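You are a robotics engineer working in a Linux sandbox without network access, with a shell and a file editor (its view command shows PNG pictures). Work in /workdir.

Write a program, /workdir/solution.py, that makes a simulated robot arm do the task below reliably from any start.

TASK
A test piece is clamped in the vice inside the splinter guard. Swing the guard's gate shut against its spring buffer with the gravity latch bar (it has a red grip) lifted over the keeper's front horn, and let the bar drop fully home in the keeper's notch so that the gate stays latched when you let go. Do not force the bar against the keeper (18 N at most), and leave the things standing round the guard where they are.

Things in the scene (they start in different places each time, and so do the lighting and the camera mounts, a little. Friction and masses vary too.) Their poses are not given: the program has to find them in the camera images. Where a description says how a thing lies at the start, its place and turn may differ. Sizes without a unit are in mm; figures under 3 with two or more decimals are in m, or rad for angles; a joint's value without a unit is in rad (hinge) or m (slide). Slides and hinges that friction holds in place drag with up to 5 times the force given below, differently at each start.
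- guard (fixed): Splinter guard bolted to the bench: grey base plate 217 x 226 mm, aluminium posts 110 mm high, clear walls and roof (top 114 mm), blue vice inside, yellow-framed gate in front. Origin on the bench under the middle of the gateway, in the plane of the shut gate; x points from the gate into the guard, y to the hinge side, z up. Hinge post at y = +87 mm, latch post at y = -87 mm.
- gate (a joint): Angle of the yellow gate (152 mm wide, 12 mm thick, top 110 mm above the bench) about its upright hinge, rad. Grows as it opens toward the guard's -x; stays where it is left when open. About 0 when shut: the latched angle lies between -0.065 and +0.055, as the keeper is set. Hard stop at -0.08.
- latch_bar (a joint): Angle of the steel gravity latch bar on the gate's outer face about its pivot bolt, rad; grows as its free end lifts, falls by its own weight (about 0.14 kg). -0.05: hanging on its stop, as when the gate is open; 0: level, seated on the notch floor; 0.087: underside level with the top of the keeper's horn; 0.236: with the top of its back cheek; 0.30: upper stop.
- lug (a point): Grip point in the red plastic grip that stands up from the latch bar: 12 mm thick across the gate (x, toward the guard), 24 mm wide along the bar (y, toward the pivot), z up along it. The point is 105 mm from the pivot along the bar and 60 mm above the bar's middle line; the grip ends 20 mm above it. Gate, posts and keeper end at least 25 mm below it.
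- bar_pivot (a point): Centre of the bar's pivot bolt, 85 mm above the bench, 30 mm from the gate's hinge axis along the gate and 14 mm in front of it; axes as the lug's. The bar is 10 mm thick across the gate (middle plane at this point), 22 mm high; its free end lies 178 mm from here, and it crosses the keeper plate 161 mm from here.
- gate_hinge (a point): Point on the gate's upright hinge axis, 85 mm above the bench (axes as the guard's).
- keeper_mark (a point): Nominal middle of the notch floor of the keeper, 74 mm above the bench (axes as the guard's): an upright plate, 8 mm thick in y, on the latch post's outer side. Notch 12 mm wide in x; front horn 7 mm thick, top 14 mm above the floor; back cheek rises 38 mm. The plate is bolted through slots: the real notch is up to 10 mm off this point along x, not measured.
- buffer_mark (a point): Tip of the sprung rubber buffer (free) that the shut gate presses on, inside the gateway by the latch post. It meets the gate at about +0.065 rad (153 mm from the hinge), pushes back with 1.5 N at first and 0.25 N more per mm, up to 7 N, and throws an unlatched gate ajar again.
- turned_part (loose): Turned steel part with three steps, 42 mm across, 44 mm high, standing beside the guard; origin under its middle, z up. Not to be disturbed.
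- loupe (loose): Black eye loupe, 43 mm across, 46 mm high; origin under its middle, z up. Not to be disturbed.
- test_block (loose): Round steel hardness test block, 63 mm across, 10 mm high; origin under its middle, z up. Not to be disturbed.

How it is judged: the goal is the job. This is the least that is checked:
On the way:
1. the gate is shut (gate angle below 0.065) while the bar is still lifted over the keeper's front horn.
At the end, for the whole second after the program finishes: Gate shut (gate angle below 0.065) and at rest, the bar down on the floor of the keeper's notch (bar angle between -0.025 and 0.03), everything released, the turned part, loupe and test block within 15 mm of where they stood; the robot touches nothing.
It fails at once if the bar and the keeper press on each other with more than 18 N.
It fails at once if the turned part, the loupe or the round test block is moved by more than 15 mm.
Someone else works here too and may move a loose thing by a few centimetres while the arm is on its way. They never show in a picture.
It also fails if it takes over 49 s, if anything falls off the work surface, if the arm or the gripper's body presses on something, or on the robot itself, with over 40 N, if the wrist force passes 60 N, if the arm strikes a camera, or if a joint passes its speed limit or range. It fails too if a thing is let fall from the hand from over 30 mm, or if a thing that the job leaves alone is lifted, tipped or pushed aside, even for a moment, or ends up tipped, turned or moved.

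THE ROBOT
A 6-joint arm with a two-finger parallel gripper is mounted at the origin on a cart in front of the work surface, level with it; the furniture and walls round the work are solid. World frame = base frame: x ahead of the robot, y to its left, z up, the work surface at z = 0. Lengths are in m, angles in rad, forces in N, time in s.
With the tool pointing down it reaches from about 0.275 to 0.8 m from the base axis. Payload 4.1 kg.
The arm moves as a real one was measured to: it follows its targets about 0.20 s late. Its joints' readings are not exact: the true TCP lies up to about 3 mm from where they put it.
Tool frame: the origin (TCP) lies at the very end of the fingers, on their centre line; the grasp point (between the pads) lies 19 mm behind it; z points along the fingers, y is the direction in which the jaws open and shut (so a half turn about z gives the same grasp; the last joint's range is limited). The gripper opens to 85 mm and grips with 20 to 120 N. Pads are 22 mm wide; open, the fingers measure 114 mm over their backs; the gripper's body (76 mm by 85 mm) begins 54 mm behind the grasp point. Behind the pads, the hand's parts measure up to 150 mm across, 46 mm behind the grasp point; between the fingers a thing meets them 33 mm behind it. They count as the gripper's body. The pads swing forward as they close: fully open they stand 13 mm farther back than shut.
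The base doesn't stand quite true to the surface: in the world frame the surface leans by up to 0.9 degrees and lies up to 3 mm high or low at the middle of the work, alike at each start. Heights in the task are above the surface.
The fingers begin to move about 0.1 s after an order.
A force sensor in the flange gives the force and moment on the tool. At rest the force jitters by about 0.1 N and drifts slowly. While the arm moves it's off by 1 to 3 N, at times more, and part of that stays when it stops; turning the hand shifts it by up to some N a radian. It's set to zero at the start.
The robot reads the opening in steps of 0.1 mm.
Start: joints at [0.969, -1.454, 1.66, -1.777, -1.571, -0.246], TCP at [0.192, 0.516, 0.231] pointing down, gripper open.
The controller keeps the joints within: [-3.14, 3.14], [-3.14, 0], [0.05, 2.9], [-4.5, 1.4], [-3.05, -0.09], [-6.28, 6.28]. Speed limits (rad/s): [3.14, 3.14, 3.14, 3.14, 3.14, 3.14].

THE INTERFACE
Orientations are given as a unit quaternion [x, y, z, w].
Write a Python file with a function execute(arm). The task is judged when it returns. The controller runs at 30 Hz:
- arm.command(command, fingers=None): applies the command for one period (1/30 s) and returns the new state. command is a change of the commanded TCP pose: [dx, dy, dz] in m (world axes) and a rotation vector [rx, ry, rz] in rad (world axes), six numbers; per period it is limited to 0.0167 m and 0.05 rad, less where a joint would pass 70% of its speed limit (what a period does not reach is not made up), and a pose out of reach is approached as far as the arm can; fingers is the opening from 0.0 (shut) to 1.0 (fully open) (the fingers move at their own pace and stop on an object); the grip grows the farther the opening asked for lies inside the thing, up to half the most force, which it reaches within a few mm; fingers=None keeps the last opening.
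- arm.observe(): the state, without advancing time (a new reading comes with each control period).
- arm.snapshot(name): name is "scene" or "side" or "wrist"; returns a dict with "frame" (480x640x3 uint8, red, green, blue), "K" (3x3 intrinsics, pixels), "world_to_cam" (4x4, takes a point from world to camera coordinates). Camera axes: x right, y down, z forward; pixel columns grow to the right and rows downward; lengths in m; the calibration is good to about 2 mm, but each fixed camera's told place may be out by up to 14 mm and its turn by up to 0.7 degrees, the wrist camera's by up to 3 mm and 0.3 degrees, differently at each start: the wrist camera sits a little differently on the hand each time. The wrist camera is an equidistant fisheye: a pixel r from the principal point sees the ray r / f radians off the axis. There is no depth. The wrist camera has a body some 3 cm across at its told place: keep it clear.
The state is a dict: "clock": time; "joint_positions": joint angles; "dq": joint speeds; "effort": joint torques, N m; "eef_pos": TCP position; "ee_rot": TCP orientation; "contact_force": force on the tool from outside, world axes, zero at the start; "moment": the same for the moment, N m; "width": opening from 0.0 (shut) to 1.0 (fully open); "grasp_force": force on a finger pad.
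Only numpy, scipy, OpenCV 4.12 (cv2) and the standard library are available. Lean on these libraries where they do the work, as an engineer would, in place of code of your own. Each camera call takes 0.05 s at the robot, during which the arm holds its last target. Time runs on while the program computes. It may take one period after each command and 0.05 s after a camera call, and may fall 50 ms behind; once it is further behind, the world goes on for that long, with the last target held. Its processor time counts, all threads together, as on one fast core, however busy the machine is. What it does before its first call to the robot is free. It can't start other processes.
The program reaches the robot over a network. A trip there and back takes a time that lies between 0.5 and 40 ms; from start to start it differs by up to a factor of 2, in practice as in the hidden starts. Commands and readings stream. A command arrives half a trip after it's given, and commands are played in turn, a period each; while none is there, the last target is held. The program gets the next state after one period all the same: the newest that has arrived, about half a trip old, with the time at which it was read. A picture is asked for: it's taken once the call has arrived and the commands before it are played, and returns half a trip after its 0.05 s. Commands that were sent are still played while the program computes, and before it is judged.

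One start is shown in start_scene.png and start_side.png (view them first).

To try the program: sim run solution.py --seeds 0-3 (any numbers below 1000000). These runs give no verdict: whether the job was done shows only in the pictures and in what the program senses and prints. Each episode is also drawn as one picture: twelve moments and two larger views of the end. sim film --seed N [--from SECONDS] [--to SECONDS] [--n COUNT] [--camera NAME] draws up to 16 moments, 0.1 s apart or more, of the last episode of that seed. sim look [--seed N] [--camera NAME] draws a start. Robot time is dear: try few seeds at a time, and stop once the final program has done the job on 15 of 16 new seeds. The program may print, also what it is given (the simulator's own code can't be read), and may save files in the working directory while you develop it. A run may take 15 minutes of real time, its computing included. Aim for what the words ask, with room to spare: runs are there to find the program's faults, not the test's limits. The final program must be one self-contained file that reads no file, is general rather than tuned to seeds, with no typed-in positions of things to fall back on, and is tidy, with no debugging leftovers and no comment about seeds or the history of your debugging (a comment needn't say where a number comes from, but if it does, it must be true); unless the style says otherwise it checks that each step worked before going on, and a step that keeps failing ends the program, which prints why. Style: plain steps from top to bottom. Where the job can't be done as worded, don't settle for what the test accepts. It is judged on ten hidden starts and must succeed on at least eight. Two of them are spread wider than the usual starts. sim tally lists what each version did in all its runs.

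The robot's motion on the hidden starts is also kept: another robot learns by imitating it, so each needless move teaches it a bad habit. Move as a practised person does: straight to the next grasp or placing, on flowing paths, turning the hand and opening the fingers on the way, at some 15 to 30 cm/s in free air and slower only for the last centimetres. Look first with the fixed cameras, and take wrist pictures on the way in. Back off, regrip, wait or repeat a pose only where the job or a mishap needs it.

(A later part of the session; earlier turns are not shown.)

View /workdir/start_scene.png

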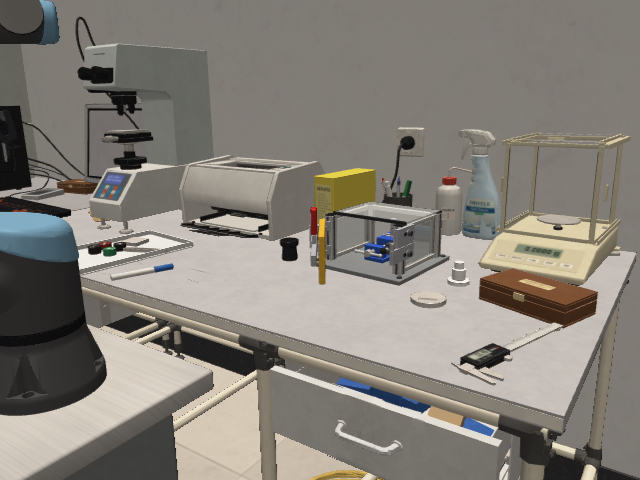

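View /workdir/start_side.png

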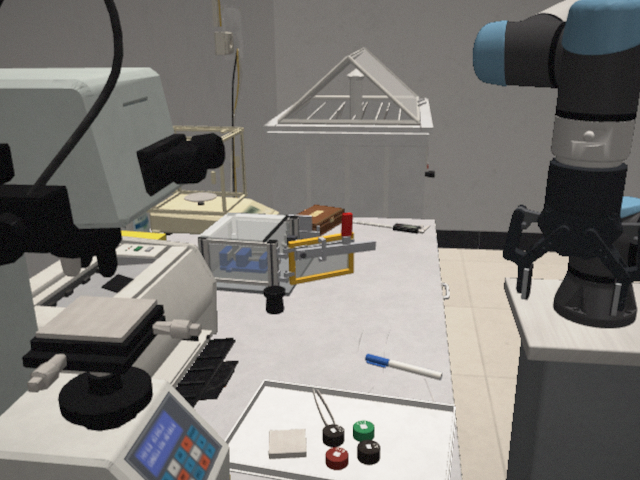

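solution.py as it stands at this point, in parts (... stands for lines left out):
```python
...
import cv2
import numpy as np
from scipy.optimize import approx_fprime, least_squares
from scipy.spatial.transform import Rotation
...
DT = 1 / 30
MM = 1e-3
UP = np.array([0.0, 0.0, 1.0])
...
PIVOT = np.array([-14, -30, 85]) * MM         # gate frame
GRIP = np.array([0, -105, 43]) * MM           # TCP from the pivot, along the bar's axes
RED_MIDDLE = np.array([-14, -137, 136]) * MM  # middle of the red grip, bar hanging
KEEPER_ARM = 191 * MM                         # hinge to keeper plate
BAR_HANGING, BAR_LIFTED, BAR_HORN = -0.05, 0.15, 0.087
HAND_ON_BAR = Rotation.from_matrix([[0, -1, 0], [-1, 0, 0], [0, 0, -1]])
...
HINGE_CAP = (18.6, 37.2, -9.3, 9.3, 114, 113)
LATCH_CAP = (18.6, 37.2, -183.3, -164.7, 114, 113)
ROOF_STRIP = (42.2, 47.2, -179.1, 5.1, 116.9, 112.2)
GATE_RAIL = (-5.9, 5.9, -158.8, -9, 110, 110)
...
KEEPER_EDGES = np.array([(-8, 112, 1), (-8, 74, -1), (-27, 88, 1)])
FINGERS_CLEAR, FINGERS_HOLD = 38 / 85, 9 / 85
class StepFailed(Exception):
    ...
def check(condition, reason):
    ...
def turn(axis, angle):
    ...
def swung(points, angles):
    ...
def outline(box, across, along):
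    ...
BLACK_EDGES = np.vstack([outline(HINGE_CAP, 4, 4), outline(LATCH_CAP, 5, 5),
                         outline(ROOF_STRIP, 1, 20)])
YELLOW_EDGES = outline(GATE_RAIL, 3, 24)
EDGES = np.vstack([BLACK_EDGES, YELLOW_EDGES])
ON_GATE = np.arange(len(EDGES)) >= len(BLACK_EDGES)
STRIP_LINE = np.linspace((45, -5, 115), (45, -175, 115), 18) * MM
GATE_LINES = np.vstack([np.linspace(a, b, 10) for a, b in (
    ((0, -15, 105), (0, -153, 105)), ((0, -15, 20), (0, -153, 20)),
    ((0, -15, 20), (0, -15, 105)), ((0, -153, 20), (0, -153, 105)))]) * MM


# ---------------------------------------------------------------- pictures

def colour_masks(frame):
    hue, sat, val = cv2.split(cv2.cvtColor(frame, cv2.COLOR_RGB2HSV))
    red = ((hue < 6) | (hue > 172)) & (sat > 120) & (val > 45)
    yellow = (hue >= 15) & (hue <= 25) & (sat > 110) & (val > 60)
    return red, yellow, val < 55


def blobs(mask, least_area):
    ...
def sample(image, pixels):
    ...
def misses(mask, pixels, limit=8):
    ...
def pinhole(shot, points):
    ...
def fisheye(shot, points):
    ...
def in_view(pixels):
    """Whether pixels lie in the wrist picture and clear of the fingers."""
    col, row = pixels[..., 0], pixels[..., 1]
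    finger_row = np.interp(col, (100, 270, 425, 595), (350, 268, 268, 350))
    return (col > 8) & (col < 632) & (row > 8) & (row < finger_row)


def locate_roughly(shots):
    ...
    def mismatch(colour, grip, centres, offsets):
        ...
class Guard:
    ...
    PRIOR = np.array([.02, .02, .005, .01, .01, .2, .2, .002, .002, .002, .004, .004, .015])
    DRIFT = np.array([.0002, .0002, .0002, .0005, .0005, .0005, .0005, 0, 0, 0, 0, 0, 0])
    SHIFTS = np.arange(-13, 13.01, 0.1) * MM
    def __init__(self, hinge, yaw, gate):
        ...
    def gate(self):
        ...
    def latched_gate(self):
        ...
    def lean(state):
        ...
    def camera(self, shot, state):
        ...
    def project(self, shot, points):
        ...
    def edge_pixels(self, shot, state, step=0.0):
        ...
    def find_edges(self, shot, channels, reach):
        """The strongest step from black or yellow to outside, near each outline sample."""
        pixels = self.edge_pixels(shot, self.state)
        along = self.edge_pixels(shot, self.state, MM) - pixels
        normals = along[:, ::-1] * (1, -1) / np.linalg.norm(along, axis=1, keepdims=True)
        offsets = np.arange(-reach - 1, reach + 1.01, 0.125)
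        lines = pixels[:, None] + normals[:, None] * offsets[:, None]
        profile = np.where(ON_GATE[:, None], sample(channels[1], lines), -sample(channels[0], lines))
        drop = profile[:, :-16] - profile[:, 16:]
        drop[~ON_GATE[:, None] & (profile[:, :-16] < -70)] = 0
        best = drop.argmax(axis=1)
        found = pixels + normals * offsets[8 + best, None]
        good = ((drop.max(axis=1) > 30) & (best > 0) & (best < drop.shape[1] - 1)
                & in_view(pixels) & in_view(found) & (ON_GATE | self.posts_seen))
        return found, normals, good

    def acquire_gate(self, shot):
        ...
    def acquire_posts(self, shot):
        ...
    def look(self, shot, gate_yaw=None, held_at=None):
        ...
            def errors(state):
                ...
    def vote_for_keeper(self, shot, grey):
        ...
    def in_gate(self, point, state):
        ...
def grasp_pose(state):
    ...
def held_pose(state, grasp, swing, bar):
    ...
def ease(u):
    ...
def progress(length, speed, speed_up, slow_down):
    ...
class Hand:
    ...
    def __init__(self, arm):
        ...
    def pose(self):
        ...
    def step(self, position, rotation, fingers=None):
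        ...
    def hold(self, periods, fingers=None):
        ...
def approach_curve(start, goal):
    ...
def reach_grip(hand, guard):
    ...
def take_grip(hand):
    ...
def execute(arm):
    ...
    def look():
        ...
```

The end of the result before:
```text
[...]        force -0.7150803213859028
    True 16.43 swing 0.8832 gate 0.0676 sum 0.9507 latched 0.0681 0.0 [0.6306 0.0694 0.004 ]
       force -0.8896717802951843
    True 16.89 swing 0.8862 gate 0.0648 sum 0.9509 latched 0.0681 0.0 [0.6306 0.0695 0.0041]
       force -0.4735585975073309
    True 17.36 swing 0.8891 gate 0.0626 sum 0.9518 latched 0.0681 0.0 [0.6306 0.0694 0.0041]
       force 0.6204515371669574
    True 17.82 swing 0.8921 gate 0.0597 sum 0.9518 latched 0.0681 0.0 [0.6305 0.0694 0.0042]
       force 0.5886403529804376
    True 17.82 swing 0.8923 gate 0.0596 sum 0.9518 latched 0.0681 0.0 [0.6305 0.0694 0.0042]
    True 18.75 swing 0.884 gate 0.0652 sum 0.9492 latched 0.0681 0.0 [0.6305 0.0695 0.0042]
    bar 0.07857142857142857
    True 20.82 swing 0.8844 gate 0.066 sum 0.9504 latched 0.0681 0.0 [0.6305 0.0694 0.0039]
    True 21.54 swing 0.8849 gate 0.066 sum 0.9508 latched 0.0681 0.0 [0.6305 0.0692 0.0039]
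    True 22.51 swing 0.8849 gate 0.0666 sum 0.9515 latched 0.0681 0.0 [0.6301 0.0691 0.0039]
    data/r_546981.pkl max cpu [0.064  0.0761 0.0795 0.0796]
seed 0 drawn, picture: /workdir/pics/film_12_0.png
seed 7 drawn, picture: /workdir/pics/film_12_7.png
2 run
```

```bash
cd /workdir; cat > v6.py <<'E'
import pickle,cv2,numpy as np,sys
from solution import in_view
d=pickle.load(open(sys.argv[1],'rb'))
P=[p[1] for p in d['pics'] if p[0]=='wrist']
g=np.stack(np.meshgrid(np.arange(640),np.arange(480)),-1);m=in_view(g).astype(np.uint8)
t=[P[int(i)]['frame'][...,::-1].copy() for i in sys.argv[2:]]
for im in t: cv2.drawContours(im,cv2.findContours(m,0,1)[0],-1,(0,255,0),1)
while len(t)%3: t.append(t[0]*0)
cv2.imwrite('pics/m.png',np.vstack([np.hstack(t[i:i+3]) for i in range(0,len(t),3)]))
E
python3 v6.py data/r_546981.pkl 0 1 2 3 4 5 6 7 -1; cp pics/m.png pics/m2.png;  python3 v6.py data/r_533773.pkl 0 1 2 3 5 6 -4 -3 -1
```

View /workdir/pics/m2.png

View /workdir/pics/m.png

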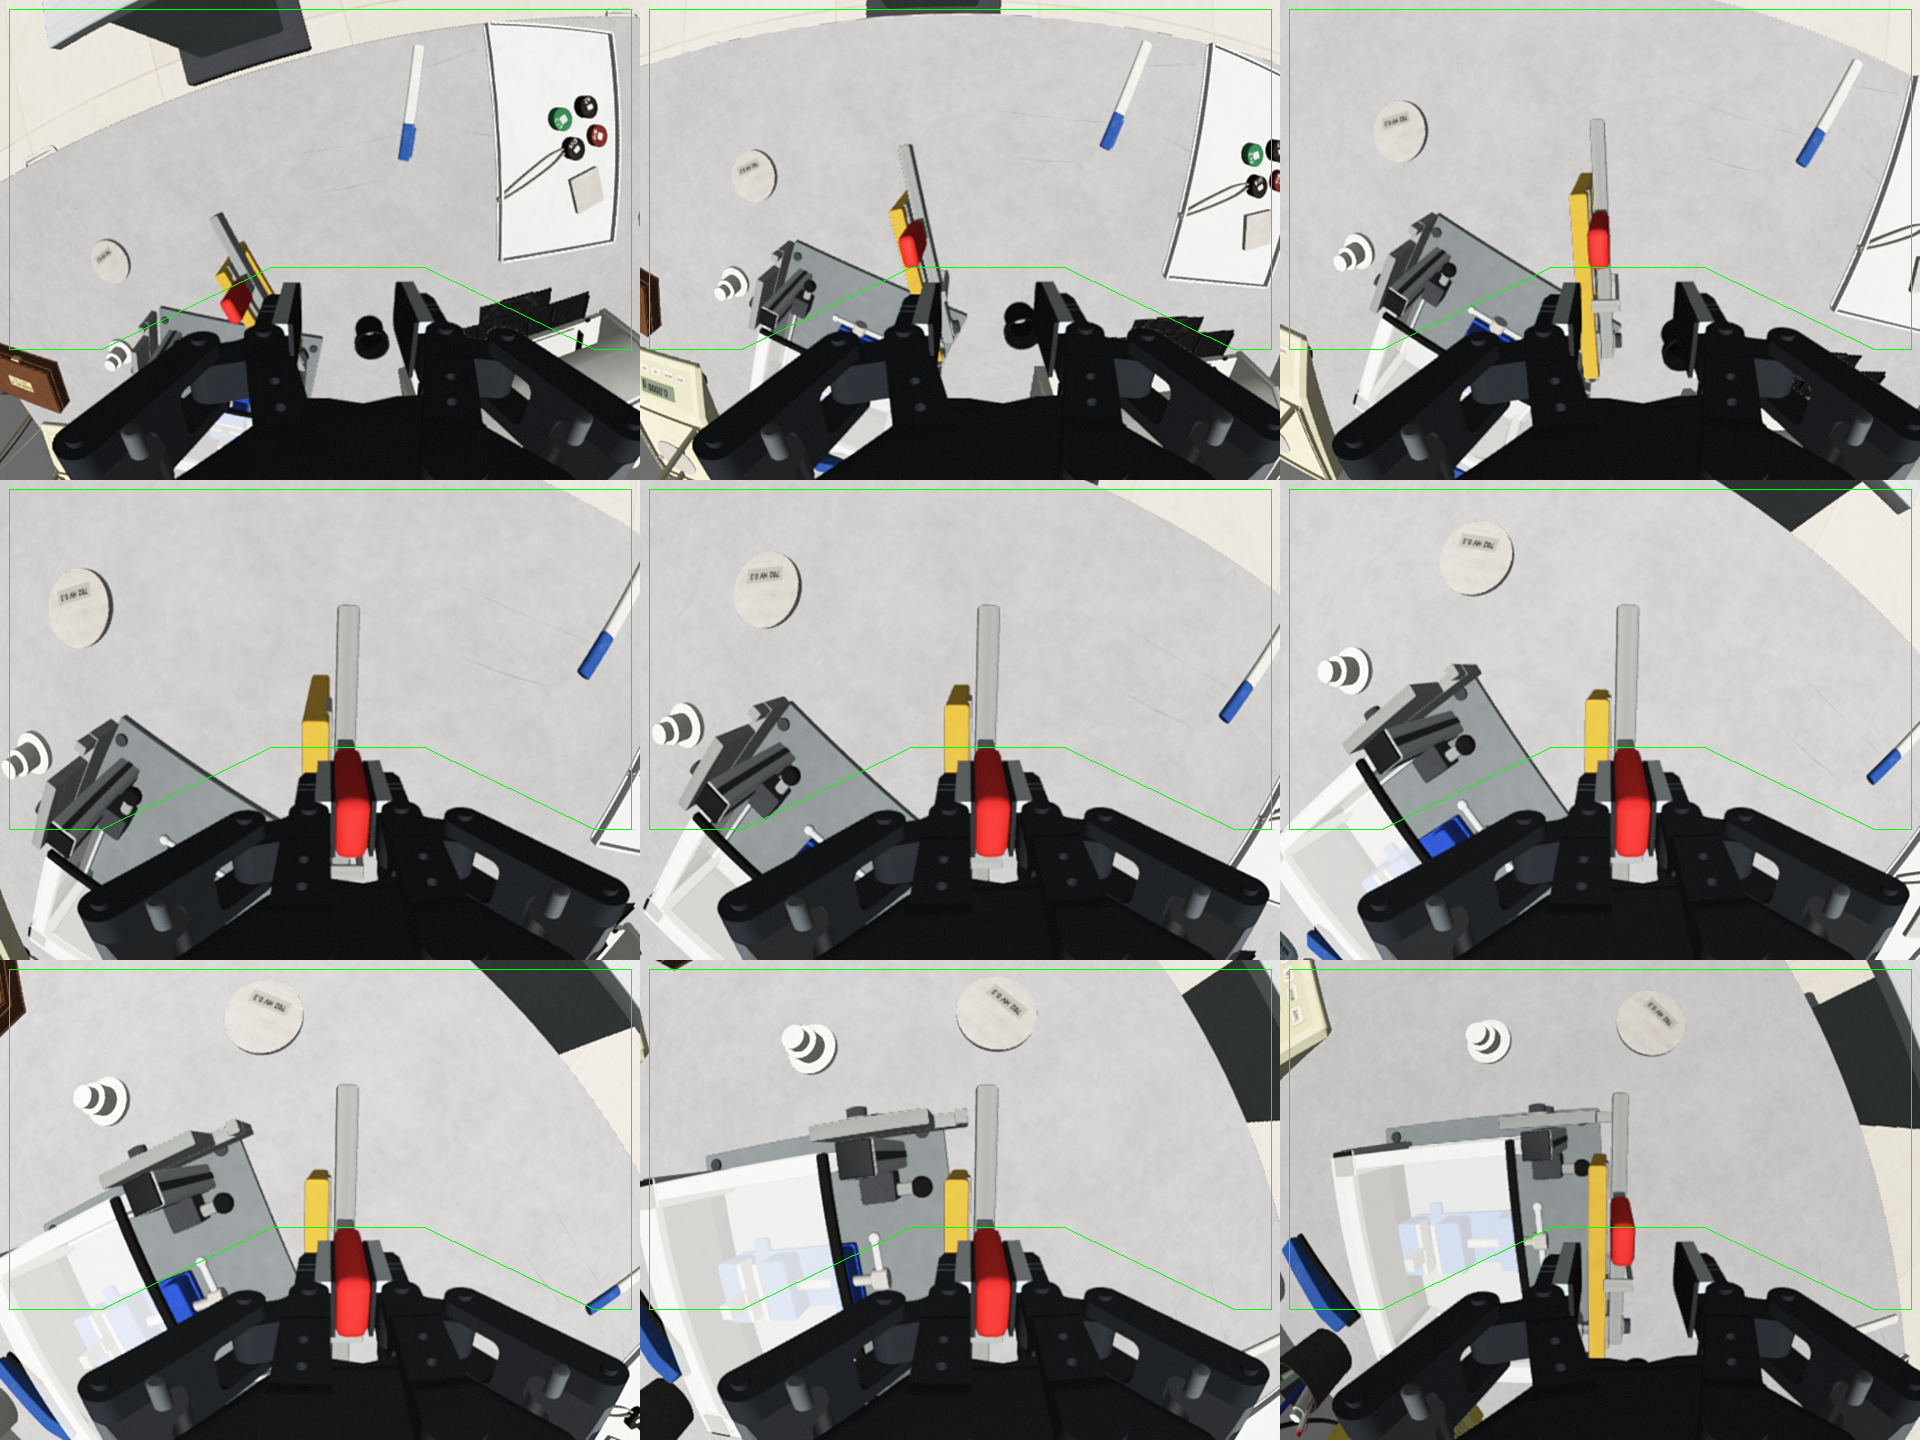

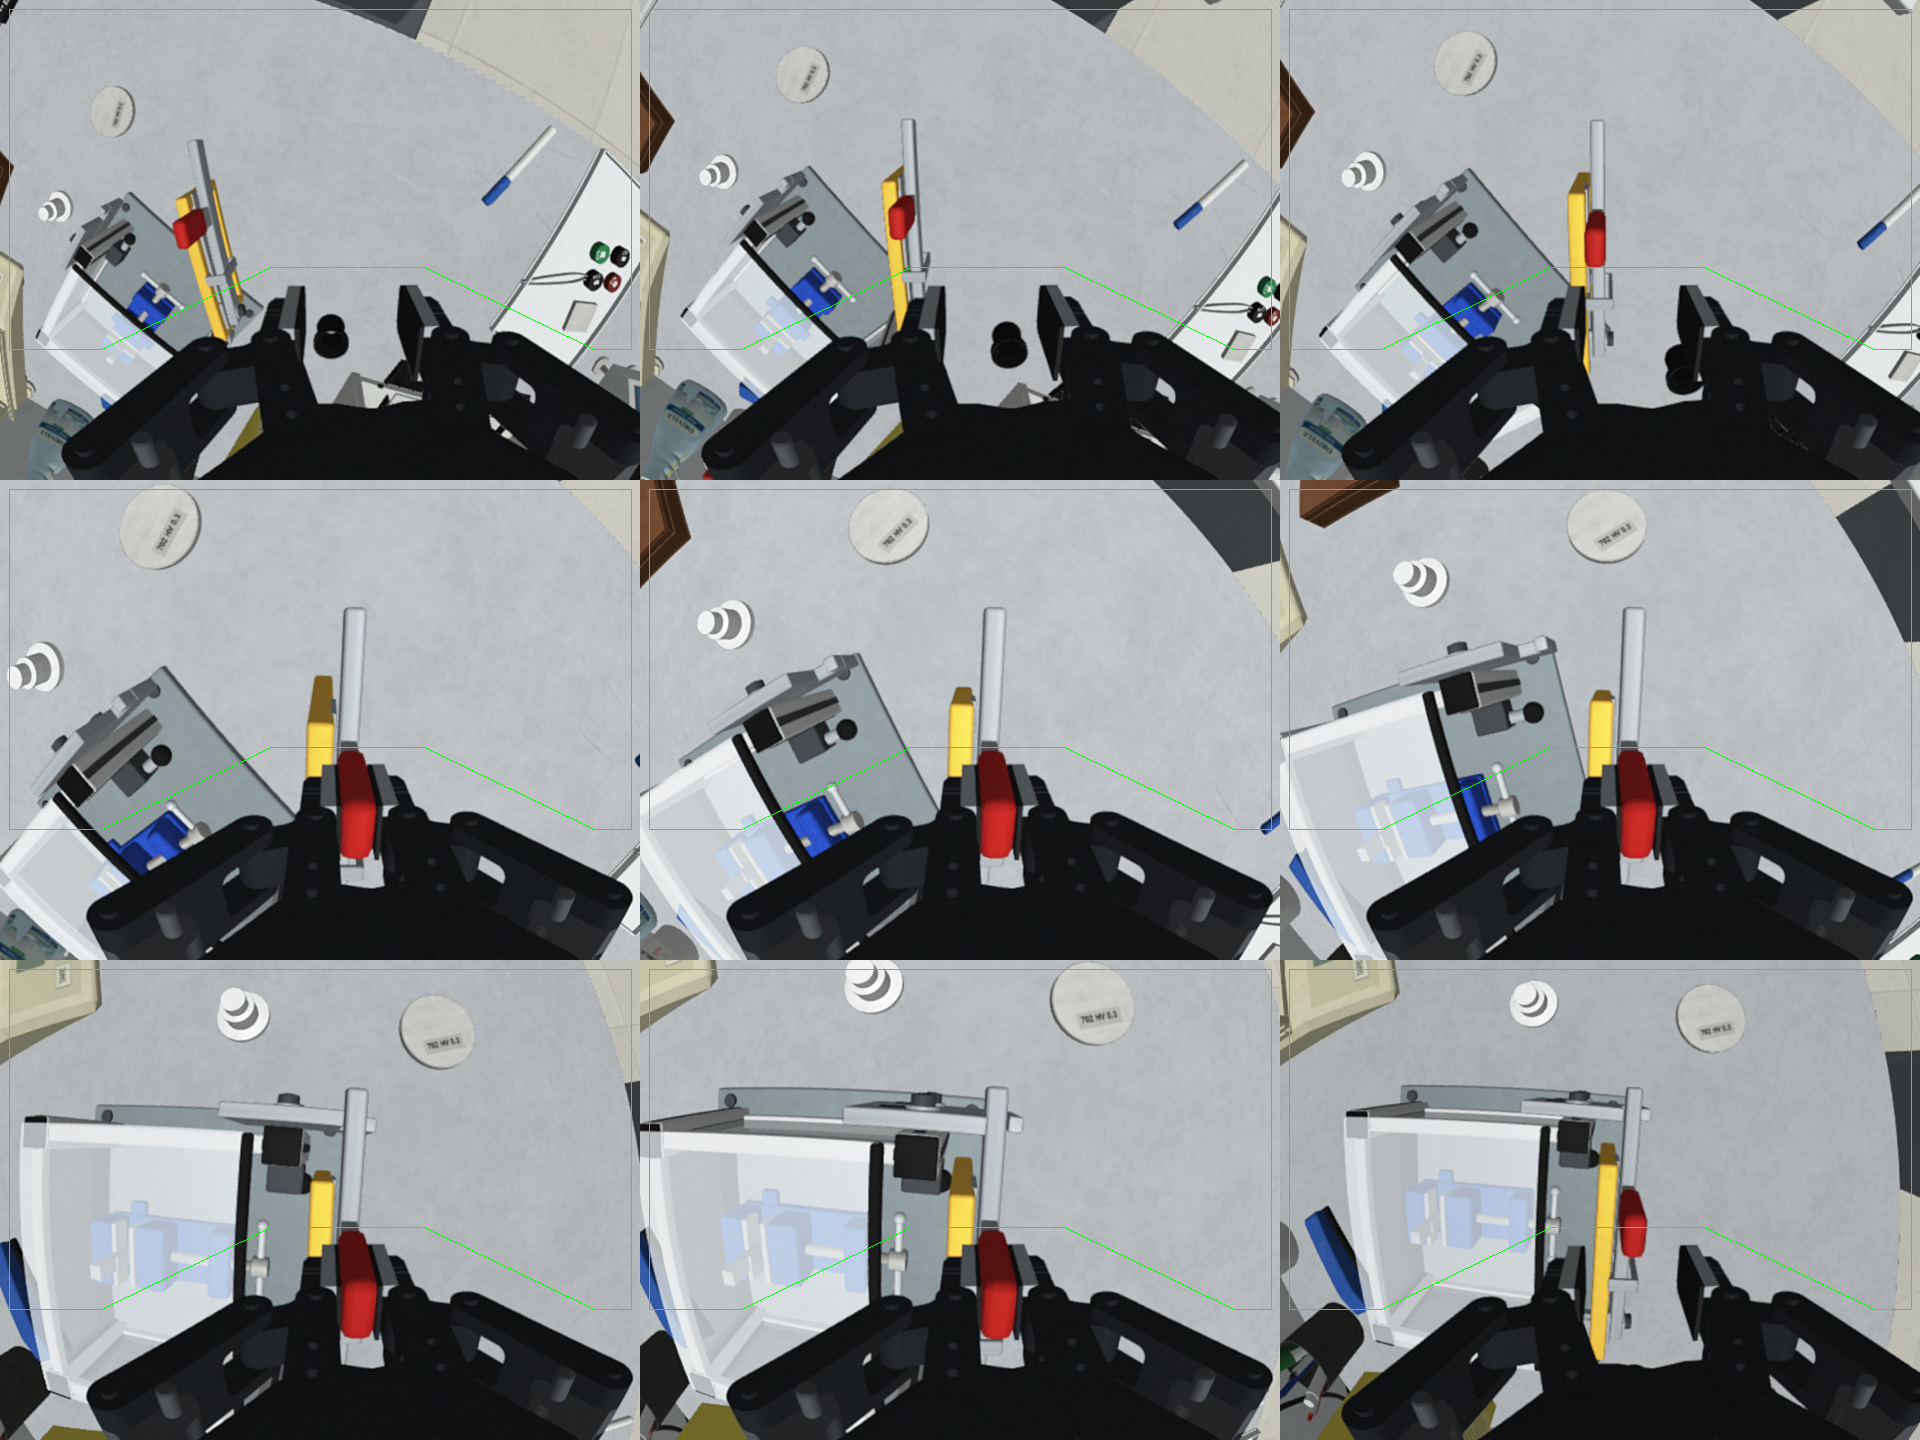

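```bash
cd /workdir; cat > v7.py <<'E'
import pickle,numpy as np,sys
from scipy.spatial.transform import Rotation as R
np.set_printoptions(precision=2,suppress=True,linewidth=200)
d=pickle.load(open(sys.argv[1],'rb'));a,b,k=float(sys.argv[2]),float(sys.argv[3]),int(sys.argv[4])
p=d['s0']['eef_pos'].copy();pi=[q[2] for q in d['pics']]
for i,(c,f,s,dt) in enumerate(d['log']):
    p+=c[:3]
    if a<s['clock']<b and i%k==0:
        r=R.from_quat(s['ee_rot']).inv()
        print('%5.2f'%s['clock'],'P' if any(i-k<j<=i for j in pi) else ' ','z%.1f'%(s['eef_pos'][2]*1e3),'lag',r.apply(p-s['eef_pos'])*1e3,'F',r.apply(s['contact_force']),'M',r.apply(s['moment']),'w %.1f g %.1f'%(s['width']*85,s['grasp_force']))
E
python3 v7.py data/r_533773.pkl 3.3 7 3; echo; python3 v7.py data/r_546981.pkl 3.3 7 3; echo; python3 v7.py data/r_546981.pkl 19.8 21.6 2;echo;  python3 v7.py data/r_533773.pkl 12.6 20.2 6
```

```bash
cd /workdir; python3 - <<'E'
s=open('solution.py').read()
s=s.replace("    return red, yellow, val < 55\n","    return red, yellow, val < black_level(frame)\n")
s=s.replace("def colour_masks(frame):",'''def black_level(frame):
    """Brightness under which a surface counts as black; most of a picture is light grey."""
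    return 0.42 * np.median(frame[::8, ::8])


def colour_masks(frame):''')
s=s.replace("(profile[:, :-16] < -70)","(profile[:, :-16] < -black_level(shot[\"frame\"]))")
s=s.replace("np.interp(col, (100, 270, 425, 595), (350, 268, 268, 350))","np.interp(abs(col - 350), (95, 105, 160, 300), (272, 312, 318, 405))")
open('solution.py','w').write(s)
E
cat > t1.py <<'E'
from solution import *
import pickle,glob,time,sys
np.set_printoptions(precision=4,suppress=True,linewidth=200)
def replay(f,show=True):
    d=pickle.load(open(f,'rb')); g=Guard(*locate_roughly([p[1] for p in d['pics'][:2]]));out=[];c0=None
    for _,s,i in d['pics'][2:]:
        st=d['log'][i-1][2];held=st['grasp_force']>10;x=s['world_to_cam'][0,:3];y=np.arctan2(x[1],x[0])
        if c0 is None and held: ok=g.look(s,g.state[6],st['eef_pos']);c0=y;y0=g.state[6]
        elif c0 is None: ok=g.look(s)
        else: ok=g.look(s,y0+(y-c0+np.pi)%(2*np.pi)-np.pi if held else g.state[6])
        if show: print(ok,g.posts_seen,g.state*1e3,round(g.gate,4),round(g.latched_gate,4),int(g.keeper_votes.max()))
        out.append((s,g.state.copy(),ok,held,g.latched_gate))
    return out
if __name__=='__main__':
    np.set_printoptions(precision=1)
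    for f in sys.argv[1:]: replay(f)
E
python3 t1.py data/r_546981.pkl | sed -n '1,9p;28,40p'
```

```text
 3.35 P z205.8 lag [ 1.43 -6.19 25.46] F [ 18.14 -11.12   0.16] M [0.4  0.66 0.13] w 38.0 g 0.0
 3.45   z192.5 lag [ 1.54 -3.72 28.65] F [17.38 -9.4  -1.97] M [0.34 0.65 0.14] w 38.0 g 0.0
 3.55   z178.7 lag [ 1.63 -1.85 28.03] F [ 17.05 -10.64   0.51] M [0.32 0.66 0.14] w 38.0 g 0.0
 3.65   z164.6 lag [ 1.39 -0.74 23.86] F [17.68 -9.37  0.41] M [0.33 0.65 0.12] w 38.0 g 0.0
 3.75   z152.3 lag [ 1.05 -0.21 18.52] F [17.02 -9.43  0.28] M [0.32 0.66 0.13] w 38.0 g 0.0
 3.85   z142.5 lag [ 0.72 -0.02 13.16] F [ 16.61 -10.12  -0.5 ] M [0.33 0.67 0.14] w 38.0 g 0.0
 3.95   z135.5 lag [ 0.46 -0.    8.42] F [16.91 -9.04  0.11] M [0.31 0.66 0.14] w 38.0 g 0.0
 4.05   z130.8 lag [0.24 0.02 4.56] F [16.87 -9.4  -0.37] M [0.31 0.66 0.15] w 38.0 g 0.0
 4.15   z128.2 lag [ 0.09 -0.02  2.  ] F [16.99 -9.64 -0.28] M [0.32 0.65 0.13] w 38.0 g 0.0
 4.25   z127.0 lag [ 0.03 -0.03  0.75] F [16.78 -9.7  -0.66] M [0.32 0.65 0.13] w 38.0 g 0.0
 4.35   z126.5 lag [-0.01 -0.02  0.27] F [16.91 -9.73 -0.17] M [0.32 0.65 0.14] w 32.1 g 0.0
 4.45   z126.4 lag [0.02 0.1  0.18] F [16.63 -8.76 -0.06] M [0.28 0.62 0.13] w 17.3 g 0.3
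 4.55   z126.5 lag [0.04 0.5  0.29] F [ 15.81 -14.76  -0.67] M [1.42 0.47 0.96] w 11.6 g 57.9
 4.78 P z126.5 lag [-0.01  0.51  0.15] F [ 16.16 -14.71  -1.05] M [1.39 0.49 0.96] w 11.6 g 57.9
 4.88   z126.5 lag [-0.74 -0.8  -1.9 ] F [ 16.43 -14.87  -0.11] M [1.43 0.49 0.97] w 11.6 g 57.9
 4.98   z127.2 lag [-1.82 -4.02 -4.91] F [ 16.33 -14.86   0.4 ] M [1.48 0.4  0.98] w 11.6 g 57.9
 5.08   z129.4 lag [-2.62 -8.76 -7.3 ] F [ 18.55 -14.25   0.62] M [1.34 0.75 0.99] w 11.6 g 58.0
 5.18   z132.9 lag [ -3.02 -14.02  -8.35] F [ 23.32 -14.66  -1.61] M [1.16 1.56 0.99] w 11.6 g 57.9
 5.28   z137.2 lag [ -2.89 -18.5   -7.84] F [ 25.74 -13.66  -3.54] M [0.96 2.41 0.96] w 11.6 g 57.9
 5.38   z141.3 lag [ -2.04 -21.22  -5.65] F [ 28.83 -11.21  -5.  ] M [0.83 3.09 0.96] w 11.6 g 57.8
 5.55 P z146.1 lag [ -0.13 -15.48  -0.99] F [ 30.17 -10.7   -6.14] M [0.95 3.25 0.91] w 11.6 g 57.7
 5.65   z147.1 lag [  0.17 -17.66   0.07] F [30.74 -9.42 -4.89] M [0.98 3.11 0.96] w 11.6 g 58.3
 5.82 P z147.8 lag [  0.26 -11.27   0.69] F [30.73 -9.88 -4.1 ] M [1.08 2.97 0.9 ] w 11.6 g 57.7
 5.92   z148.0 lag [  0.24 -11.4    0.84] F [29.95 -9.32 -4.57] M [1.08 2.75 0.93] w 11.6 g 57.8
 6.02   z148.1 lag [ 0.21 -9.98  0.9 ] F [28.67 -7.79 -3.97] M [1.11 2.55 0.92] w 11.6 g 57.8
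 6.12   z148.1 lag [-0.01 -7.24  0.86] F [28.22 -7.29 -3.34] M [1.14 2.39 0.91] w 11.6 g 57.7
 6.22   z148.1 lag [-0.28 -4.42  0.79] F [29.9  -5.36 -4.2 ] M [0.51 2.31 0.98] w 11.6 g 59.3
 6.32   z148.1 lag [-0.6  -2.    0.74] F [28.89 -3.42 -4.46] M [0.31 2.21 1.  ] w 11.6 g 59.9
 6.42   z148.1 lag [-0.8  -0.51  0.7 ] F [28.06 -2.85 -3.88] M [0.21 2.16 1.02] w 11.6 g 60.3
 6.52   z148.1 lag [-0.89  0.12  0.68] F [28.39 -2.78 -4.03] M [0.16 2.14 1.03] w 11.6 g 60.6
 6.62   z148.1 lag [-0.9   0.37  0.68] F [27.8  -2.76 -4.28] M [0.14 2.12 1.04] w 11.6 g 60.7
 6.72   z148.1 lag [-0.92  0.46  0.67] F [28.06 -2.79 -4.23] M [0.14 2.11 1.04] w 11.6 g 60.8
 6.88 P z148.1 lag [-0.92  0.25  0.67] F [27.99 -2.73 -4.16] M [0.14 2.11 1.03] w 11.6 g 60.8
 6.97   z148.1 lag [-0.88  0.21  0.69] F [27.85 -2.63 -4.26] M [0.12 2.12 1.05] w 11.6 g 60.8

 3.36   z152.2 lag [ 1.25 -0.26 18.36] F [ 6.28  1.05 -0.82] M [-0.01  0.23  0.07] w 38.0 g 0.0
 3.46   z142.3 lag [ 0.89 -0.04 13.43] F [ 6.82  1.57 -0.41] M [-0.02  0.23  0.08] w 38.0 g 0.0
 3.56   z135.0 lag [ 0.55 -0.01  8.82] F [ 6.3   2.85 -0.02] M [-0.03  0.24  0.08] w 38.0 g 0.0
 3.66   z130.1 lag [0.29 0.02 5.01] F [6.53 1.6  0.15] M [-0.03  0.23  0.08] w 38.0 g 0.0
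 3.76   z127.1 lag [0.09 0.02 2.25] F [ 6.97  1.16 -0.22] M [-0.02  0.24  0.07] w 38.0 g 0.0
 3.86   z125.8 lag [0.01 0.   0.88] F [ 6.71  1.   -0.27] M [-0.03  0.23  0.07] w 38.0 g 0.0
 3.96   z125.2 lag [-0.01 -0.    0.33] F [ 6.54  0.92 -0.21] M [-0.02  0.21  0.06] w 35.6 g 0.0
 4.06   z125.0 lag [-0.03  0.    0.11] F [ 6.17  1.45 -0.02] M [-0.03  0.23  0.07] w 21.0 g 0.0
 4.16   z125.0 lag [0.   0.31 0.16] F [ 8.68 -2.86 -2.87] M [0.7  0.7  0.78] w 11.4 g 59.3
 4.32 P z125.0 lag [-0.    0.4   0.16] F [ 8.46 -2.7  -2.86] M [0.66 0.7  0.74] w 11.4 g 58.5
 4.42   z125.0 lag [-0.51 -0.21 -1.12] F [ 8.22 -2.72 -2.51] M [0.68 0.68 0.75] w 11.4 g 58.6
 4.52   z125.5 lag [-1.55 -2.43 -3.94] F [ 8.9  -2.38 -1.54] M [0.75 0.56 0.76] w 11.4 g 58.4
 4.62   z127.3 lag [-2.47 -6.07 -6.53] F [11.03 -1.63 -2.19] M [0.68 1.   0.77] w 11.4 g 58.6
 4.72   z130.5 lag [ -2.96 -10.37  -7.94] F [14.97 -1.37 -6.93] M [0.53 2.11 0.79] w 11.4 g 59.1
 4.82   z134.6 lag [ -2.91 -14.41  -7.91] F [ 21.54  -0.07 -10.28] M [0.36 3.35 0.78] w 11.4 g 59.6
 4.92   z138.7 lag [ -2.3  -17.15  -6.31] F [ 25.51  -1.26 -11.93] M [0.26 4.25 0.78] w 11.4 g 59.7
 5.08 P z143.7 lag [ -0.55 -13.79  -1.72] F [ 23.2    1.43 -11.65] M [0.35 4.04 0.72] w 11.4 g 58.5
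 5.18   z145.1 lag [ -0.09 -16.34  -0.31] F [ 22.74  -1.03 -10.3 ] M [0.41 3.96 0.73] w 11.4 g 58.6
 5.28   z145.7 lag [  0.09 -17.53   0.4 ] F [ 24.53   0.77 -10.5 ] M [0.45 4.12 0.72] w 11.4 g 58.5
 5.45 P z146.1 lag [  0.14 -13.48   0.79] F [ 20.94   2.13 -10.4 ] M [0.5  3.62 0.67] w 11.4 g 58.1
 5.55   z146.2 lag [  0.13 -15.09   0.96] F [21.61  2.78 -9.92] M [0.53 3.62 0.68] w 11.4 g 58.2
 5.72 P z146.2 lag [ 0.02 -9.35  0.99] F [21.3   1.89 -8.85] M [0.6  3.43 0.61] w 11.4 g 58.1
 5.82   z146.3 lag [-0.02 -9.83  1.04] F [20.87  3.25 -9.53] M [0.62 3.1  0.64] w 11.4 g 58.2
 5.92   z146.3 lag [-0.09 -8.77  1.06] F [19.31  3.19 -8.54] M [0.67 2.94 0.65] w 11.4 g 58.2
 6.02   z146.3 lag [-0.25 -6.56  1.01] F [18.63  2.72 -9.3 ] M [0.7  2.8  0.63] w 11.4 g 58.2
 6.12   z146.3 lag [-0.43 -4.03  1.01] F [18.25  2.45 -8.31] M [0.73 2.62 0.62] w 11.4 g 58.1
 6.22   z146.3 lag [-0.67 -1.75  0.96] F [16.91  3.51 -8.42] M [0.76 2.5  0.61] w 11.4 g 58.1
 6.32   z146.3 lag [-0.85 -0.22  0.93] F [17.09  3.08 -8.93] M [0.79 2.41 0.63] w 11.4 g 58.1
 6.42   z146.3 lag [-0.93  0.56  0.93] F [16.9   3.15 -8.7 ] M [0.8  2.39 0.64] w 11.4 g 58.2
 6.52   z146.3 lag [-0.97  0.85  0.96] F [16.82  3.07 -8.7 ] M [0.8  2.37 0.65] w 11.4 g 58.3
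 6.62   z146.3 lag [-0.97  0.95  0.93] F [16.85  2.87 -9.03] M [0.81 2.37 0.65] w 11.4 g 58.3
 6.78 P z146.3 lag [-0.97  0.89  0.95] F [16.67  2.84 -8.78] M [0.81 2.36 0.66] w 11.4 g 58.3
 6.88   z146.3 lag [-0.94  0.67  0.95] F [16.72  2.78 -8.66] M [0.81 2.36 0.66] w 11.4 g 58.4
 6.98   z146.3 lag [-0.96  0.85  0.93] F [16.73  2.87 -8.99] M [0.82 2.36 0.65] w 11.4 g 58.4

19.82   z143.0 lag [-0.55  1.1   1.83] F [14.26  1.1  -7.4 ] M [1.26 1.89 0.6 ] w 11.4 g 58.5
19.88   z142.8 lag [-0.53  1.12  1.86] F [13.69  1.07 -7.26] M [1.28 1.86 0.61] w 11.4 g 58.5
19.95   z142.4 lag [-0.51  1.09  1.84] F [14.29  1.16 -7.53] M [1.28 1.83 0.62] w 11.4 g 58.5
20.02   z142.1 lag [-0.52  1.1   1.82] F [14.22  0.98 -7.29] M [1.29 1.81 0.6 ] w 11.4 g 58.5
20.08   z141.9 lag [-0.5   1.1   1.84] F [13.88  0.97 -7.65] M [1.3  1.79 0.61] w 11.4 g 58.5
20.15   z141.6 lag [-0.49  1.09  1.83] F [13.28  1.23 -7.81] M [1.3  1.77 0.61] w 11.4 g 58.5
20.22   z141.3 lag [-0.49  1.1   1.82] F [12.99  0.82 -7.5 ] M [1.31 1.75 0.62] w 11.4 g 58.5
20.28   z141.0 lag [-0.48  1.09  1.8 ] F [13.34  0.47 -7.46] M [1.32 1.72 0.62] w 11.4 g 58.5
20.35   z140.7 lag [-0.46  1.09  1.82] F [13.31  0.82 -7.02] M [1.33 1.7  0.61] w 11.4 g 58.5
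20.42   z140.4 lag [-0.4   1.1   1.85] F [ 12.33   2.14 -10.55] M [0.98 1.54 0.62] w 11.4 g 58.9
20.48   z140.3 lag [-0.26  1.14  2.08] F [ 11.08   3.42 -14.34] M [0.57 1.42 0.64] w 11.4 g 59.4
20.55   z140.3 lag [-0.18  1.15  2.18] F [  9.16   4.45 -17.77] M [0.15 1.28 0.67] w 11.4 g 60.0
20.62   z140.2 lag [-0.14  1.18  2.14] F [  7.77   4.96 -20.8 ] M [-0.12  1.17  0.67] w 11.4 g 60.4
20.68   z140.2 lag [-0.1   1.19  2.1 ] F [  6.52   5.68 -22.68] M [-0.31  1.12  0.69] w 11.4 g 60.6
20.75   z140.2 lag [-0.11  1.22  2.1 ] F [  5.83   5.8  -23.51] M [-0.41  1.12  0.69] w 11.4 g 60.7
20.82   z140.2 lag [-0.09  1.2   2.07] F [  5.61   6.04 -24.01] M [-0.46  1.13  0.69] w 11.4 g 60.8
20.94 P z140.2 lag [-0.08  1.19  2.09] F [  5.5    5.93 -24.08] M [-0.5   1.15  0.69] w 11.4 g 60.9
21.01   z139.9 lag [-0.06  1.03  1.82] F [ 5.36  4.34 -0.5 ] M [-0.07  0.06  0.09] w 13.8 g 0.0
21.07   z138.5 lag [-0.02  0.08  0.42] F [5.76 4.57 0.41] M [-0.12 -0.    0.1 ] w 23.4 g 0.0
21.14   z138.2 lag [-0.01 -0.02  0.07] F [ 5.73  4.47 -0.07] M [-0.11 -0.    0.1 ] w 33.3 g 0.0
21.21   z138.2 lag [-0.04  0.02  0.05] F [ 5.83  4.57 -0.17] M [-0.1   0.01  0.1 ] w 37.9 g 0.0
21.27   z138.1 lag [-0.02 -0.    0.  ] F [ 5.96  4.53 -0.08] M [-0.1   0.    0.09] w 38.0 g 0.0
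21.34   z138.1 lag [-0.01 -0.    0.  ] F [ 5.98  4.69 -0.12] M [-0.11  0.    0.1 ] w 38.0 g 0.0
21.41   z138.1 lag [-0.02 -0.    0.  ] F [ 6.01  4.52 -0.07] M [-0.1  0.   0.1] w 38.0 g 0.0
21.48   z138.1 lag [-0.01  0.01  0.  ] F [ 5.98  4.51 -0.11] M [-0.1   0.01  0.1 ] w 38.0 g 0.0
21.54   z138.1 lag [-0.03 -0.01 -0.  ] F [ 5.73  4.35 -0.06] M [-0.1   0.    0.09] w 38.0 g 0.0

12.66   z148.1 lag [-0.94  0.27  0.66] F [28.36 -1.11 -4.93] M [-0.25  2.23  1.05] w 11.6 g 61.7
12.93 P z148.2 lag [-0.91  0.14  0.68] F [27.93 -1.19 -4.47] M [-0.18  2.13  1.05] w 11.6 g 61.6
13.12   z148.1 lag [-0.97  0.12  0.62] F [28.08  1.69 -5.5 ] M [-0.91  2.1   1.12] w 11.6 g 63.2
13.39 P z148.1 lag [-0.93 -0.1   0.62] F [28.89  2.83 -5.73] M [-1.21  2.26  1.15] w 11.6 g 64.2
13.59   z148.1 lag [-0.94 -0.18  0.57] F [28.84  6.45 -6.95] M [-2.04  2.27  1.22] w 11.6 g 66.1
13.86 P z148.0 lag [-0.9  -0.39  0.56] F [29.    7.8  -7.36] M [-2.34  2.21  1.25] w 11.6 g 67.1
14.06   z148.0 lag [-0.89 -0.44  0.55] F [29.13 11.34 -9.13] M [-3.2   2.32  1.31] w 11.6 g 69.1
14.39 P z148.0 lag [-0.93 -0.44  0.56] F [29.03 12.59 -9.34] M [-3.52  2.28  1.34] w 11.6 g 70.2
14.59   z148.0 lag [-0.87 -0.62  0.54] F [29.16 13.56 -9.53] M [-3.76  2.34  1.36] w 11.6 g 70.7
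14.79   z148.0 lag [-0.86 -0.76  0.54] F [ 29.51  15.51 -10.26] M [-4.25  2.34  1.39] w 11.6 g 72.0
14.99   z148.0 lag [-0.87 -0.75  0.51] F [ 29.28  17.36 -11.23] M [-4.75  2.31  1.45] w 11.6 g 73.3
15.26 P z148.0 lag [-0.84 -0.74  0.69] F [ 29.52  18.06 -11.43] M [-4.86  2.35  1.46] w 11.6 g 73.7
15.46   z147.7 lag [-0.52 -0.74  1.26] F [ 29.03  17.84 -11.54] M [-4.83  2.27  1.45] w 11.6 g 73.8
15.66   z147.0 lag [-0.47 -0.76  1.39] F [ 29.35  17.14 -10.98] M [-4.8   2.31  1.44] w 11.6 g 73.7
15.86   z146.1 lag [-0.44 -0.75  1.42] F [ 28.93  17.78 -11.38] M [-4.79  2.27  1.45] w 11.6 g 73.8
16.06   z145.2 lag [-0.42 -0.75  1.4 ] F [ 28.38  17.43 -11.74] M [-4.76  2.13  1.45] w 11.6 g 73.8
16.26   z144.4 lag [-0.41 -0.74  1.41] F [ 28.86  17.78 -11.94] M [-4.77  2.23  1.44] w 11.6 g 73.8
16.46   z143.5 lag [-0.4  -0.76  1.38] F [ 28.49  17.93 -12.28] M [-4.74  2.07  1.44] w 11.6 g 73.8
16.66   z142.6 lag [-0.36 -0.76  1.4 ] F [ 28.39  18.01 -12.25] M [-4.74  2.12  1.43] w 11.6 g 73.8
16.86   z141.7 lag [-0.35 -0.78  1.39] F [ 28.26  17.48 -12.26] M [-4.69  2.08  1.45] w 11.6 g 73.8
17.06   z140.8 lag [-0.36 -0.76  1.38] F [ 28.5   17.41 -12.7 ] M [-4.68  2.06  1.43] w 11.6 g 73.8
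17.26   z140.0 lag [-0.35 -0.76  1.38] F [ 28.25  17.63 -12.55] M [-4.64  2.05  1.44] w 11.6 g 73.8
17.46   z139.1 lag [-0.32 -0.76  1.36] F [ 27.83  17.58 -12.16] M [-4.62  1.89  1.44] w 11.6 g 73.7
17.66   z138.2 lag [-0.33 -0.77  1.38] F [ 27.96  18.07 -12.27] M [-4.62  2.01  1.44] w 11.6 g 73.7
17.86   z137.3 lag [-0.29 -0.75  1.37] F [ 27.27  17.78 -12.35] M [-4.6   1.94  1.43] w 11.6 g 73.7
18.06   z136.3 lag [-0.29 -0.77  1.34] F [ 27.28  17.44 -12.82] M [-4.55  1.83  1.42] w 11.6 g 73.7
18.26   z135.5 lag [-0.27 -0.77  1.35] F [ 27.59  17.51 -12.83] M [-4.53  1.89  1.42] w 11.6 g 73.7
18.46   z134.5 lag [-0.27 -0.76  1.34] F [ 27.42  17.36 -13.11] M [-4.49  1.79  1.42] w 11.6 g 73.7
18.66   z133.6 lag [-0.26 -0.76  1.34] F [ 26.47  17.06 -12.79] M [-4.46  1.7   1.42] w 11.6 g 73.6
18.86   z133.0 lag [-0.1  -0.74  1.59] F [ 23.59  20.18 -19.59] M [-5.34  1.28  1.46] w 11.6 g 74.5
19.06   z132.8 lag [ 0.13 -0.68  1.76] F [ 19.33  24.61 -29.86] M [-6.81  0.69  1.51] w 11.6 g 76.3
19.32 P z132.8 lag [ 0.18 -0.67  1.7 ] F [ 17.67  25.57 -31.82] M [-7.18  0.62  1.53] w 11.6 g 76.8
19.52   z131.4 lag [ 0.1  -0.04  0.33] F [20.55 -3.19 -0.15] M [0.09 0.7  0.18] w 27.3 g 0.0
19.73   z131.1 lag [ 0.01 -0.02 -0.  ] F [20.04 -3.05 -0.5 ] M [0.1  0.69 0.18] w 38.0 g 0.0
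19.93   z131.1 lag [ 0.03 -0.03 -0.01] F [20.05 -3.17 -0.46] M [0.11 0.69 0.18] w 38.0 g 0.0
20.18 P z131.3 lag [-0.03 -0.11 -7.18] F [20.16 -3.1  -0.17] M [0.1  0.69 0.18] w 38.0 g 0.0
```

```text
True False [  622.4    14.7     1.2     0.8    -0.1  -451.6 -1740.9    -0.3     0.1    -0.2    -0.3    -0.7     4.3] 1.2893 0.0681 0
False False [  622.4    14.7     1.2     0.8    -0.1  -451.6 -1740.9    -0.3     0.1    -0.2    -0.3    -0.7     4.3] 1.2893 0.0681 0
False False [  622.4    14.7     1.2     0.8    -0.1  -451.6 -1740.9    -0.3     0.1    -0.2    -0.3    -0.7     4.3] 1.2893 0.0681 0
False False [  622.4    14.7     1.2     0.8    -0.1  -451.6 -1740.9    -0.3     0.1    -0.2    -0.3    -0.7     4.3] 1.2893 0.0681 0
False False [  622.4    14.7     1.2     0.8    -0.1  -451.6 -1605.9    -0.3     0.1    -0.2    -0.3    -0.7     4.3] 1.1543 0.0681 0
False False [  622.4    14.7     1.2     0.8    -0.1  -451.6 -1381.9    -0.3     0.1    -0.2    -0.3    -0.7     4.3] 0.9303 0.0681 0
False False [  622.4    14.7     1.2     0.8    -0.1  -451.6 -1179.3    -0.3     0.1    -0.2    -0.3    -0.7     4.3] 0.7277 0.0681 0
False False [ 622.4   14.7    1.2    0.8   -0.1 -451.6 -920.7   -0.3    0.1   -0.2   -0.3   -0.7    4.3] 0.4691 0.0681 0
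False False [ 622.4   14.7    1.2    0.8   -0.1 -451.6 -917.8   -0.3    0.1   -0.2   -0.3   -0.7    4.3] 0.4662 0.0681 0
False False [ 622.4   14.7    1.2    0.8   -0.1 -451.6 -860.8   -0.3    0.1   -0.2   -0.3   -0.7    4.3] 0.4092 0.0681 0
False False [ 622.4   14.7    1.2    0.8   -0.1 -451.6 -857.8   -0.3    0.1   -0.2   -0.3   -0.7    4.3] 0.4062 0.0681 0
False False [ 622.4   14.7    1.2    0.8   -0.1 -451.6 -854.8   -0.3    0.1   -0.2   -0.3   -0.7    4.3] 0.4032 0.0681 0
False False [ 622.4   14.7    1.2    0.8   -0.1 -451.6 -851.8   -0.3    0.1   -0.2   -0.3   -0.7    4.3] 0.4002 0.0681 0
False False [ 622.4   14.7    1.2    0.8   -0.1 -451.6 -848.8   -0.3    0.1   -0.2   -0.3   -0.7    4.3] 0.3972 0.0681 0
False False [ 622.4   14.7    1.2    0.8   -0.1 -451.6 -848.7   -0.3    0.1   -0.2   -0.3   -0.7    4.3] 0.3971 0.0681 0
False False [ 622.4   14.7    1.2    0.8   -0.1 -451.6 -857.    -0.3    0.1   -0.2   -0.3   -0.7    4.3] 0.4054 0.0681 0
False False [ 622.4   14.7    1.2    0.8   -0.1 -451.6 -856.5   -0.3    0.1   -0.2   -0.3   -0.7    4.3] 0.4049 0.0681 0
False False [ 622.4   14.7    1.2    0.8   -0.1 -451.6 -856.5   -0.3    0.1   -0.2   -0.3   -0.7    4.3] 0.4049 0.0681 0
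False False [ 622.4   14.7    1.2    0.8   -0.1 -451.6 -856.5   -0.3    0.1   -0.2   -0.3   -0.7    4.3] 0.4049 0.0681 0
```

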